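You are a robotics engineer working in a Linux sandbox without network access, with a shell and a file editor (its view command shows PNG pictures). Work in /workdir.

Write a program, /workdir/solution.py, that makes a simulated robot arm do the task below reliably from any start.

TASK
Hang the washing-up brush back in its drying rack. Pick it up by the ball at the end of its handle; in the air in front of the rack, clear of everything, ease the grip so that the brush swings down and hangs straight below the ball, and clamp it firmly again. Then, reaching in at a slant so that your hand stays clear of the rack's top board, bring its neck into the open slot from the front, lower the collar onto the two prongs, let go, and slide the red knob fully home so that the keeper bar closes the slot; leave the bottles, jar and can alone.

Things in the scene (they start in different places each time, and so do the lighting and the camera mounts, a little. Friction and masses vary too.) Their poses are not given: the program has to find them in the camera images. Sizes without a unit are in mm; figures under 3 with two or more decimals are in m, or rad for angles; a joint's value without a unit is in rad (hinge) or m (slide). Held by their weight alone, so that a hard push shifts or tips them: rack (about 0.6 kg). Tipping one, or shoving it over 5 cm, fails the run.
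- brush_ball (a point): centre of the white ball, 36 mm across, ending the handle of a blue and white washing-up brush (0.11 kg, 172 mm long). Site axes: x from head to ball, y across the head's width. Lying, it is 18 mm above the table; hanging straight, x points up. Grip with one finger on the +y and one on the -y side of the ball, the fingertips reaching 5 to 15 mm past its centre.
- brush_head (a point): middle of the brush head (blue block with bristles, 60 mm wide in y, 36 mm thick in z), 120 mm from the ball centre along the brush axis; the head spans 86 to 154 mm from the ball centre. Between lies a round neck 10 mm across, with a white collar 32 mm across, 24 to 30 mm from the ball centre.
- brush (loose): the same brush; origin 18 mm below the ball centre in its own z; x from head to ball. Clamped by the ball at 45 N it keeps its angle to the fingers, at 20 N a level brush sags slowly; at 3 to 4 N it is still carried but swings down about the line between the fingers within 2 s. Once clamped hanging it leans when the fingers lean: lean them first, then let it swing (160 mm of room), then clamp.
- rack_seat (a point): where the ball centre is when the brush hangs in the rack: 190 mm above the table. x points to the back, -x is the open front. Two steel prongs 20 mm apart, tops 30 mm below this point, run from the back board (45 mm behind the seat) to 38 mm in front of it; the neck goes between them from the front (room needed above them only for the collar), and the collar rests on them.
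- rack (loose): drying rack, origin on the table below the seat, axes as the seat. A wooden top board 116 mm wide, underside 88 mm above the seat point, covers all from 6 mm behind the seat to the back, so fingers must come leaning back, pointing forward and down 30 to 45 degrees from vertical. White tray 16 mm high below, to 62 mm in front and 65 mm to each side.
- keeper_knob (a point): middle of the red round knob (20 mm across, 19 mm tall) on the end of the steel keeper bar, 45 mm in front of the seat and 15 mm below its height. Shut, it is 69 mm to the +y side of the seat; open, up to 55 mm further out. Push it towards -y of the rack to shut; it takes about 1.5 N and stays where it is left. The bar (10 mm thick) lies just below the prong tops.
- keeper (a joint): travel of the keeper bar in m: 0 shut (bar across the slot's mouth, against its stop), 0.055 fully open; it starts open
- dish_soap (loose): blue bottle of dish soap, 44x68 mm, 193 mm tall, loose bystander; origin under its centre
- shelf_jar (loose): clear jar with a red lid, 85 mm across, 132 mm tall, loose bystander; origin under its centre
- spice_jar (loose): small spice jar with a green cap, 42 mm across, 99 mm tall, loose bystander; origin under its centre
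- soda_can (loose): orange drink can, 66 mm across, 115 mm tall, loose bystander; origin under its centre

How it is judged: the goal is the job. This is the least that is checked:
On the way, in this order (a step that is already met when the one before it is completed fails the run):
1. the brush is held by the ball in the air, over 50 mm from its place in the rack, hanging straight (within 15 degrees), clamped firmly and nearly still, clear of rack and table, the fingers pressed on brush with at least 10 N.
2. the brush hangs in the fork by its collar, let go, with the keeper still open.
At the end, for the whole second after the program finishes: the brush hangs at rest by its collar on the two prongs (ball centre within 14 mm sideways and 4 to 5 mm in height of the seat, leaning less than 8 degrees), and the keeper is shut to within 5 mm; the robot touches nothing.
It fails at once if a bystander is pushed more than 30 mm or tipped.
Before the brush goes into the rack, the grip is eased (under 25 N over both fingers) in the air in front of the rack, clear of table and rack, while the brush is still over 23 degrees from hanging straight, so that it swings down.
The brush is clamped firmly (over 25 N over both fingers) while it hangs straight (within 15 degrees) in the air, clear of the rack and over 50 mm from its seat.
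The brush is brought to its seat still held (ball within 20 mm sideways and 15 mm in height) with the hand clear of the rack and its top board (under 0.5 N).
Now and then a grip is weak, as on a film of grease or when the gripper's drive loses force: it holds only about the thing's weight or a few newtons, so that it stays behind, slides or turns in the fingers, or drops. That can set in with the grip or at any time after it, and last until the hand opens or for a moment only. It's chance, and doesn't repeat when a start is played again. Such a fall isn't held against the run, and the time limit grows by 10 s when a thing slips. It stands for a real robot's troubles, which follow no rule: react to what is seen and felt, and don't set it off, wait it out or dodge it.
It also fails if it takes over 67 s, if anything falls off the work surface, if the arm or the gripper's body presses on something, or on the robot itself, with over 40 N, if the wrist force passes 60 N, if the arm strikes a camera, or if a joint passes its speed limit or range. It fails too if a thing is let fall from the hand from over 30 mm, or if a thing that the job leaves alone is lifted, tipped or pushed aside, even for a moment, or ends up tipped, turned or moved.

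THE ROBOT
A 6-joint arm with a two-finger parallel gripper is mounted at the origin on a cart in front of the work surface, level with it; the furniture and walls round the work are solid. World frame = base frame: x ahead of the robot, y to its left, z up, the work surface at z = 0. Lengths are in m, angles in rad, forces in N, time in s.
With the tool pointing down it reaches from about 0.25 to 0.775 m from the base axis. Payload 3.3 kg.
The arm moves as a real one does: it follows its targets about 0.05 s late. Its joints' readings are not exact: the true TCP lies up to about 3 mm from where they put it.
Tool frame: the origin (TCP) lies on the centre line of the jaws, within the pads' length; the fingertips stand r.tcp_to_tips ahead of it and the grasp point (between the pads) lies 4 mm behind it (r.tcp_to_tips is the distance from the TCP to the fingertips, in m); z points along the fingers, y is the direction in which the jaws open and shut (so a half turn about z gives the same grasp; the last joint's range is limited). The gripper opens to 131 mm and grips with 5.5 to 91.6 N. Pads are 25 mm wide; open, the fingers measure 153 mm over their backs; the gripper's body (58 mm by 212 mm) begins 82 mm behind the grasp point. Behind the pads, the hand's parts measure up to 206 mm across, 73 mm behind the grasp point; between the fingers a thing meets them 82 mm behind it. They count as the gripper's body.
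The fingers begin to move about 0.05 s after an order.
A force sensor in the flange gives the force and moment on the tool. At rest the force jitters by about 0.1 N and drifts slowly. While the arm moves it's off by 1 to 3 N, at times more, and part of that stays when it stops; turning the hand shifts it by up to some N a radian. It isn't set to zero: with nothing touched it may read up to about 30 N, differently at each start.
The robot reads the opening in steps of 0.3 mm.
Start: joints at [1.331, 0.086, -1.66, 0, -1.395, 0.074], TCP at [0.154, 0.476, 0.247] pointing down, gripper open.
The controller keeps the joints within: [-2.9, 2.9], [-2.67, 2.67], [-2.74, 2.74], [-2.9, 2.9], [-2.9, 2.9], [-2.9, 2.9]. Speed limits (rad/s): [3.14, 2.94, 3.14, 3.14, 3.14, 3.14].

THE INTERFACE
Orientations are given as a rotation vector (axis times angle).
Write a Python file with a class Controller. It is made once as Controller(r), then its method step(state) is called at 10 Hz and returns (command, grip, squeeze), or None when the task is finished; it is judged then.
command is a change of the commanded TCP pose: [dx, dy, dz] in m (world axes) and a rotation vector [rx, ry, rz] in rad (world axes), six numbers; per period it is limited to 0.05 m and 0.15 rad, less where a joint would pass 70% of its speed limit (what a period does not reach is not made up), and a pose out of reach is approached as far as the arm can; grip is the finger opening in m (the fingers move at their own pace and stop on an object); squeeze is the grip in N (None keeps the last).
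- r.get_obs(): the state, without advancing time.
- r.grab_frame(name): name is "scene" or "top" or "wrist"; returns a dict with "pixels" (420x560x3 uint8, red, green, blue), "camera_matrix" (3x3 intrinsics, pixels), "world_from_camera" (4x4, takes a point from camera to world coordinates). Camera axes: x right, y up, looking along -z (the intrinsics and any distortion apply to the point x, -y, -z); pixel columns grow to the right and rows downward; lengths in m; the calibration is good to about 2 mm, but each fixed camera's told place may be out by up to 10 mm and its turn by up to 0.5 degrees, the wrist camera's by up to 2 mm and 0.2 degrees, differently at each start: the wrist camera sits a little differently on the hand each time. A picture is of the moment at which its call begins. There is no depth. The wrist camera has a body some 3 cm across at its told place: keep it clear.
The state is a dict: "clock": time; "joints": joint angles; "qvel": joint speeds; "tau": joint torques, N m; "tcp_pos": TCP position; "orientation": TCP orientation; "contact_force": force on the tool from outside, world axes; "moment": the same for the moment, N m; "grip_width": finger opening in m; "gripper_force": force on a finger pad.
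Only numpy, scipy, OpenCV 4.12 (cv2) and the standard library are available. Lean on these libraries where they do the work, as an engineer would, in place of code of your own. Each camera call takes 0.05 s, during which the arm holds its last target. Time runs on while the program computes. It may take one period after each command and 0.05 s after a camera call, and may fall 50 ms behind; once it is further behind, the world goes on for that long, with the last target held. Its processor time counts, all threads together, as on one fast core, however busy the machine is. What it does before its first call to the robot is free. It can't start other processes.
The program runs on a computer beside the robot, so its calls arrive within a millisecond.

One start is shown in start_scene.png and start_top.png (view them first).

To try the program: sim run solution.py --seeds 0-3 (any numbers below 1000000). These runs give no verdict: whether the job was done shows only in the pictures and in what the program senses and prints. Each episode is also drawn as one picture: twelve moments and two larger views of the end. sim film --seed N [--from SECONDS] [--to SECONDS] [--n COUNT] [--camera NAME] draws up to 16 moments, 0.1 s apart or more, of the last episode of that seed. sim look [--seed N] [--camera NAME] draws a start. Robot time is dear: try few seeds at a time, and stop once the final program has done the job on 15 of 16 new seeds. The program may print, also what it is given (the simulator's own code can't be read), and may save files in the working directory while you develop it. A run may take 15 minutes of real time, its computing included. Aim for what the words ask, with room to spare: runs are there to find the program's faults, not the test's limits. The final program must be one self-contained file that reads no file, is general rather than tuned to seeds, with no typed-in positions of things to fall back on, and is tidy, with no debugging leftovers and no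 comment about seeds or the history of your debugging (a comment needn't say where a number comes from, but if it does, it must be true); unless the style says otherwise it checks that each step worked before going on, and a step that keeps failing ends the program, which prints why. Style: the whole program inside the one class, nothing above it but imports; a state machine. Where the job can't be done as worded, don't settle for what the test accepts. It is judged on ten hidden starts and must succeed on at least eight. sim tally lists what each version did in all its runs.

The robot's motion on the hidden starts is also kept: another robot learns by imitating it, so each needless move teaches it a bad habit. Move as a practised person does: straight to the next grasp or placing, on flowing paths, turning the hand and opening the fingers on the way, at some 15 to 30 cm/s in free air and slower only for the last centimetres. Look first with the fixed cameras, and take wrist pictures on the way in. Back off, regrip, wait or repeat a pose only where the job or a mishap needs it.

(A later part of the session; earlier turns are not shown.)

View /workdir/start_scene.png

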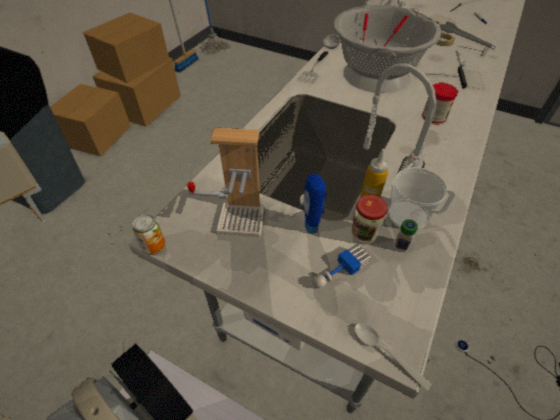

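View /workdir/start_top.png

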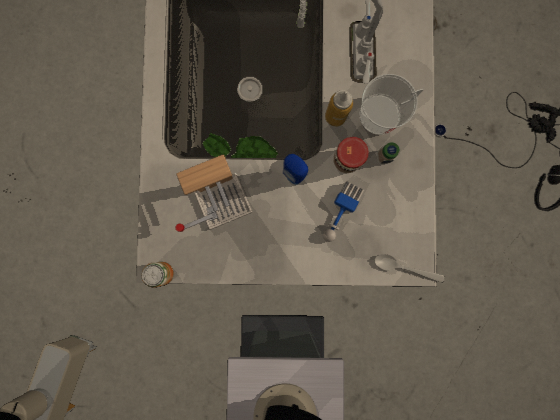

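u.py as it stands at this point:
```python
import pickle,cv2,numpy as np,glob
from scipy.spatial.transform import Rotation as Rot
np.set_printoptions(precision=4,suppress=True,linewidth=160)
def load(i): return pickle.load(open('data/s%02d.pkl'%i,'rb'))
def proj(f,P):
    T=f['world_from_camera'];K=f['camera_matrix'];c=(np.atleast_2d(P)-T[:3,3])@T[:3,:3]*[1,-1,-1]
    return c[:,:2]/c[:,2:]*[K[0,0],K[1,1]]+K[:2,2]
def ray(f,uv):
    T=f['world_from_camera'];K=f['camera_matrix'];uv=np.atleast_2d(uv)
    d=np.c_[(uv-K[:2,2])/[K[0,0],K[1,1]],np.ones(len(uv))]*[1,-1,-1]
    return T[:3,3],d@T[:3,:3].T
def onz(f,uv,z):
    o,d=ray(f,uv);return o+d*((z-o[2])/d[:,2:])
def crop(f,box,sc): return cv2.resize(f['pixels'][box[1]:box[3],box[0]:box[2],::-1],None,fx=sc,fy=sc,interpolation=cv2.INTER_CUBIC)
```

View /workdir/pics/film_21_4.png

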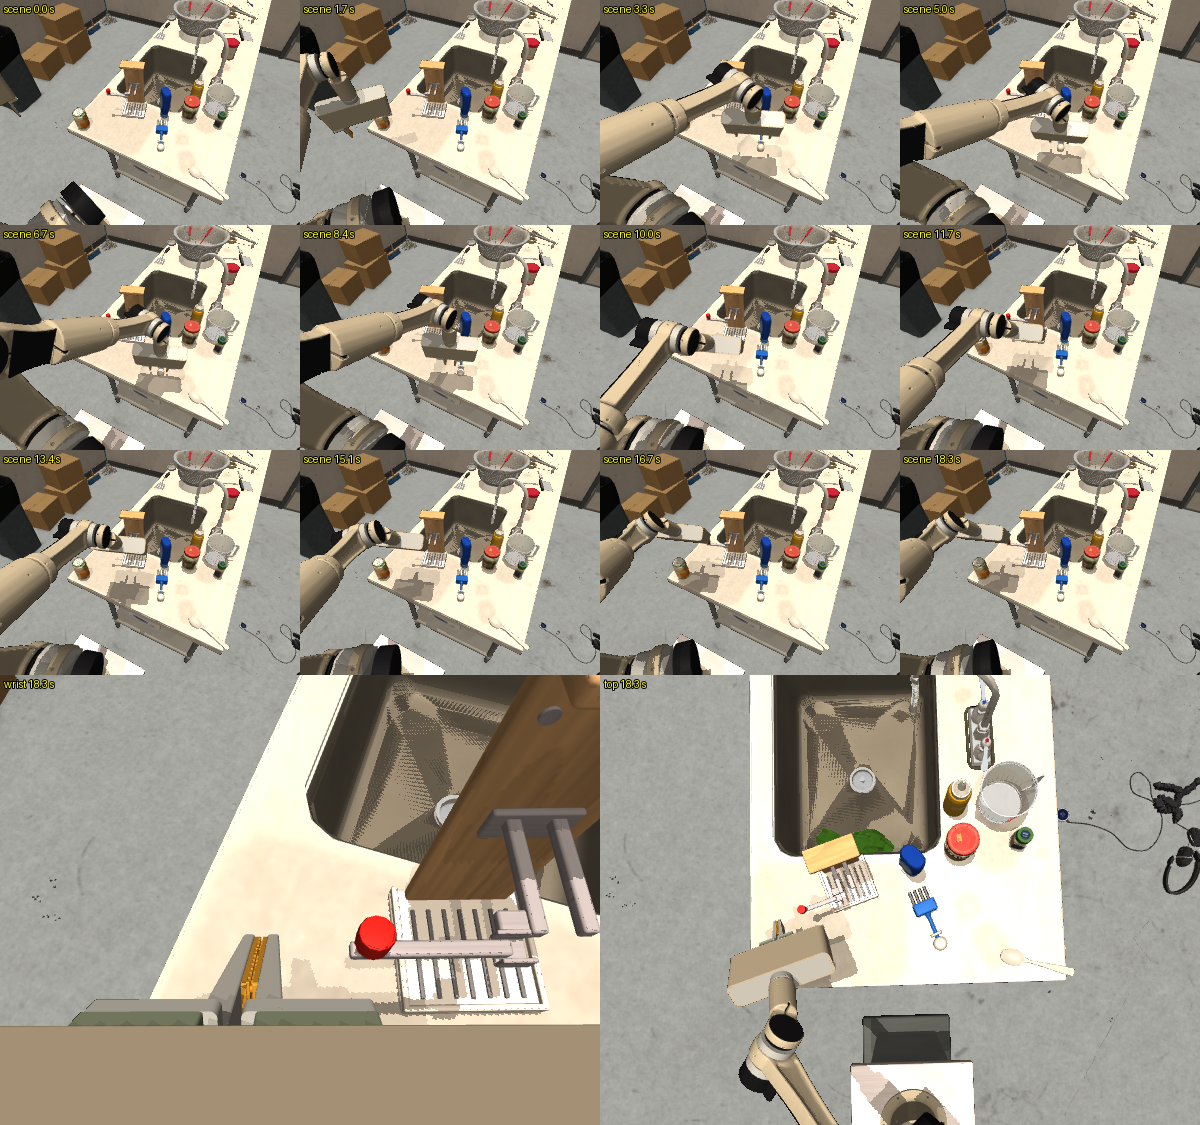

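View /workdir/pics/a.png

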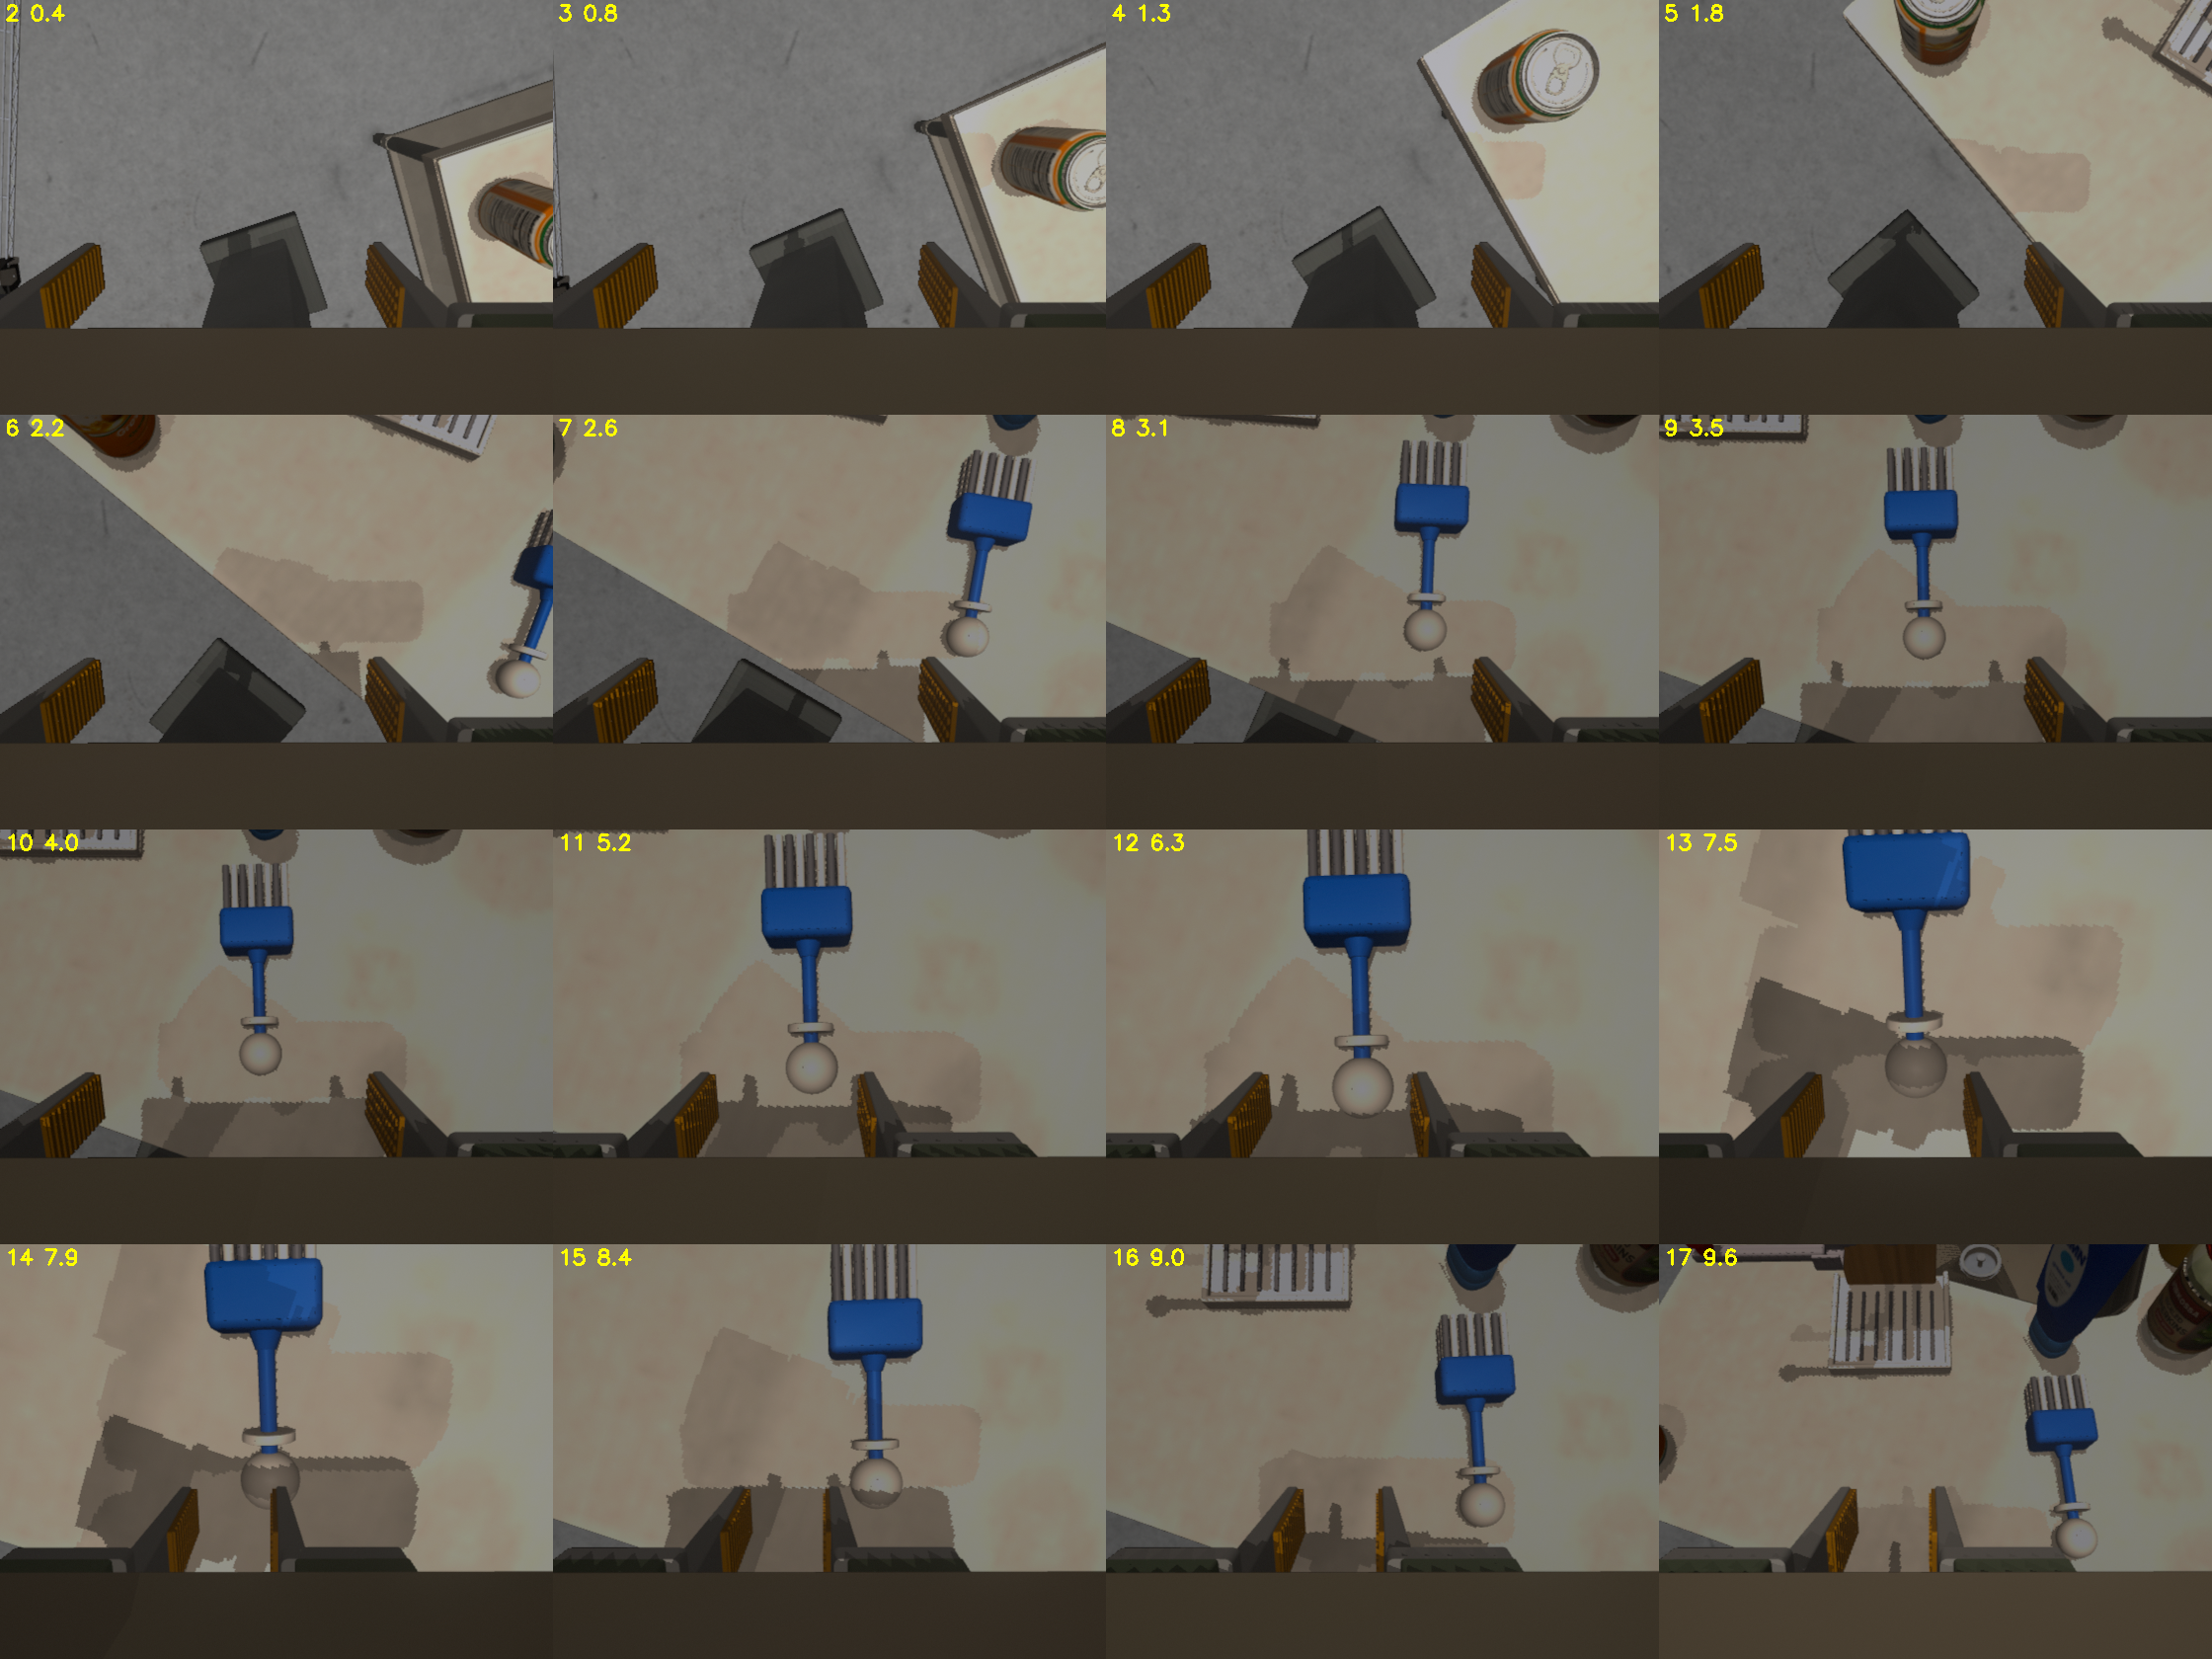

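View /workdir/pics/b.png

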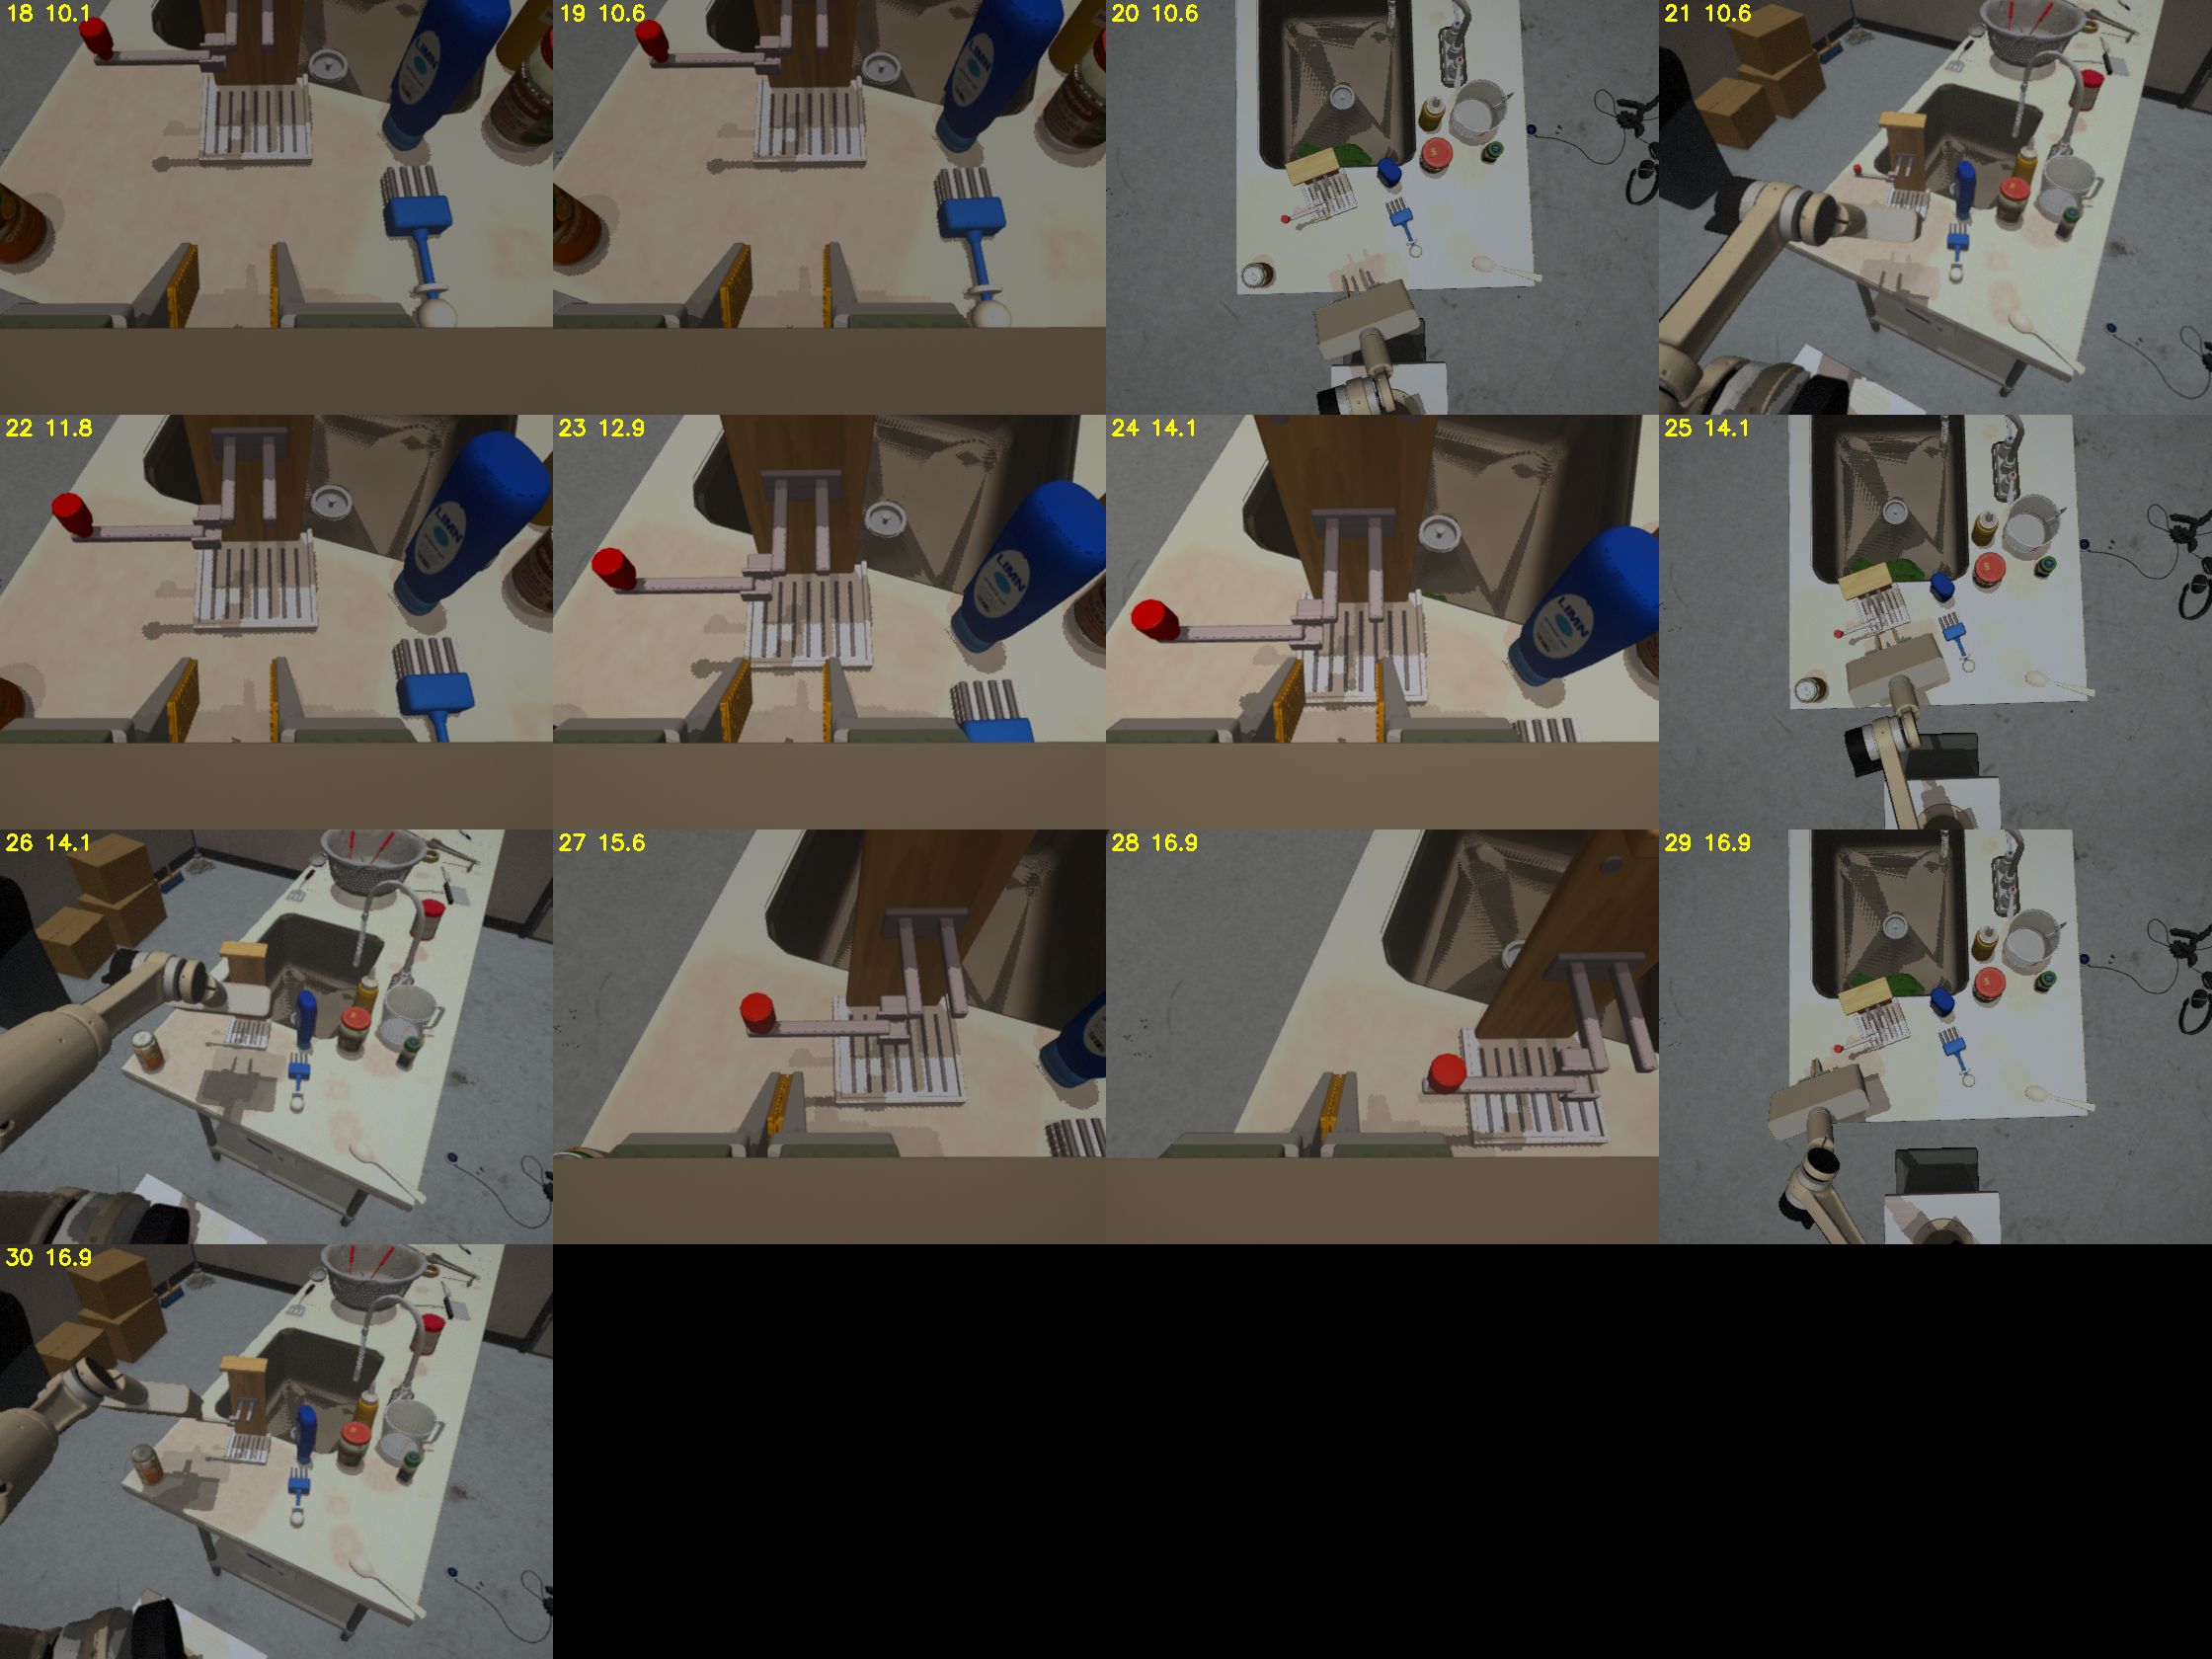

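```bash
cd /workdir; python3 - <<'E'
from u import *
log,fr=pickle.load(open('data/ex1.pkl','rb'))
g=lambda im:np.clip(im*1.6,0,255).astype(np.uint8)
cv2.imwrite('pics/a.png',g(np.vstack([crop(fr[24],(0,0,380,300),4),crop(fr[27],(160,20,540,300),4)])))
cv2.imwrite('pics/b.png',g(np.hstack([crop(fr[12],(170,0,340,320),4),crop(fr[7],(340,0,510,320),4)])))
E
```

View /workdir/pics/a.png

View /workdir/pics/b.png

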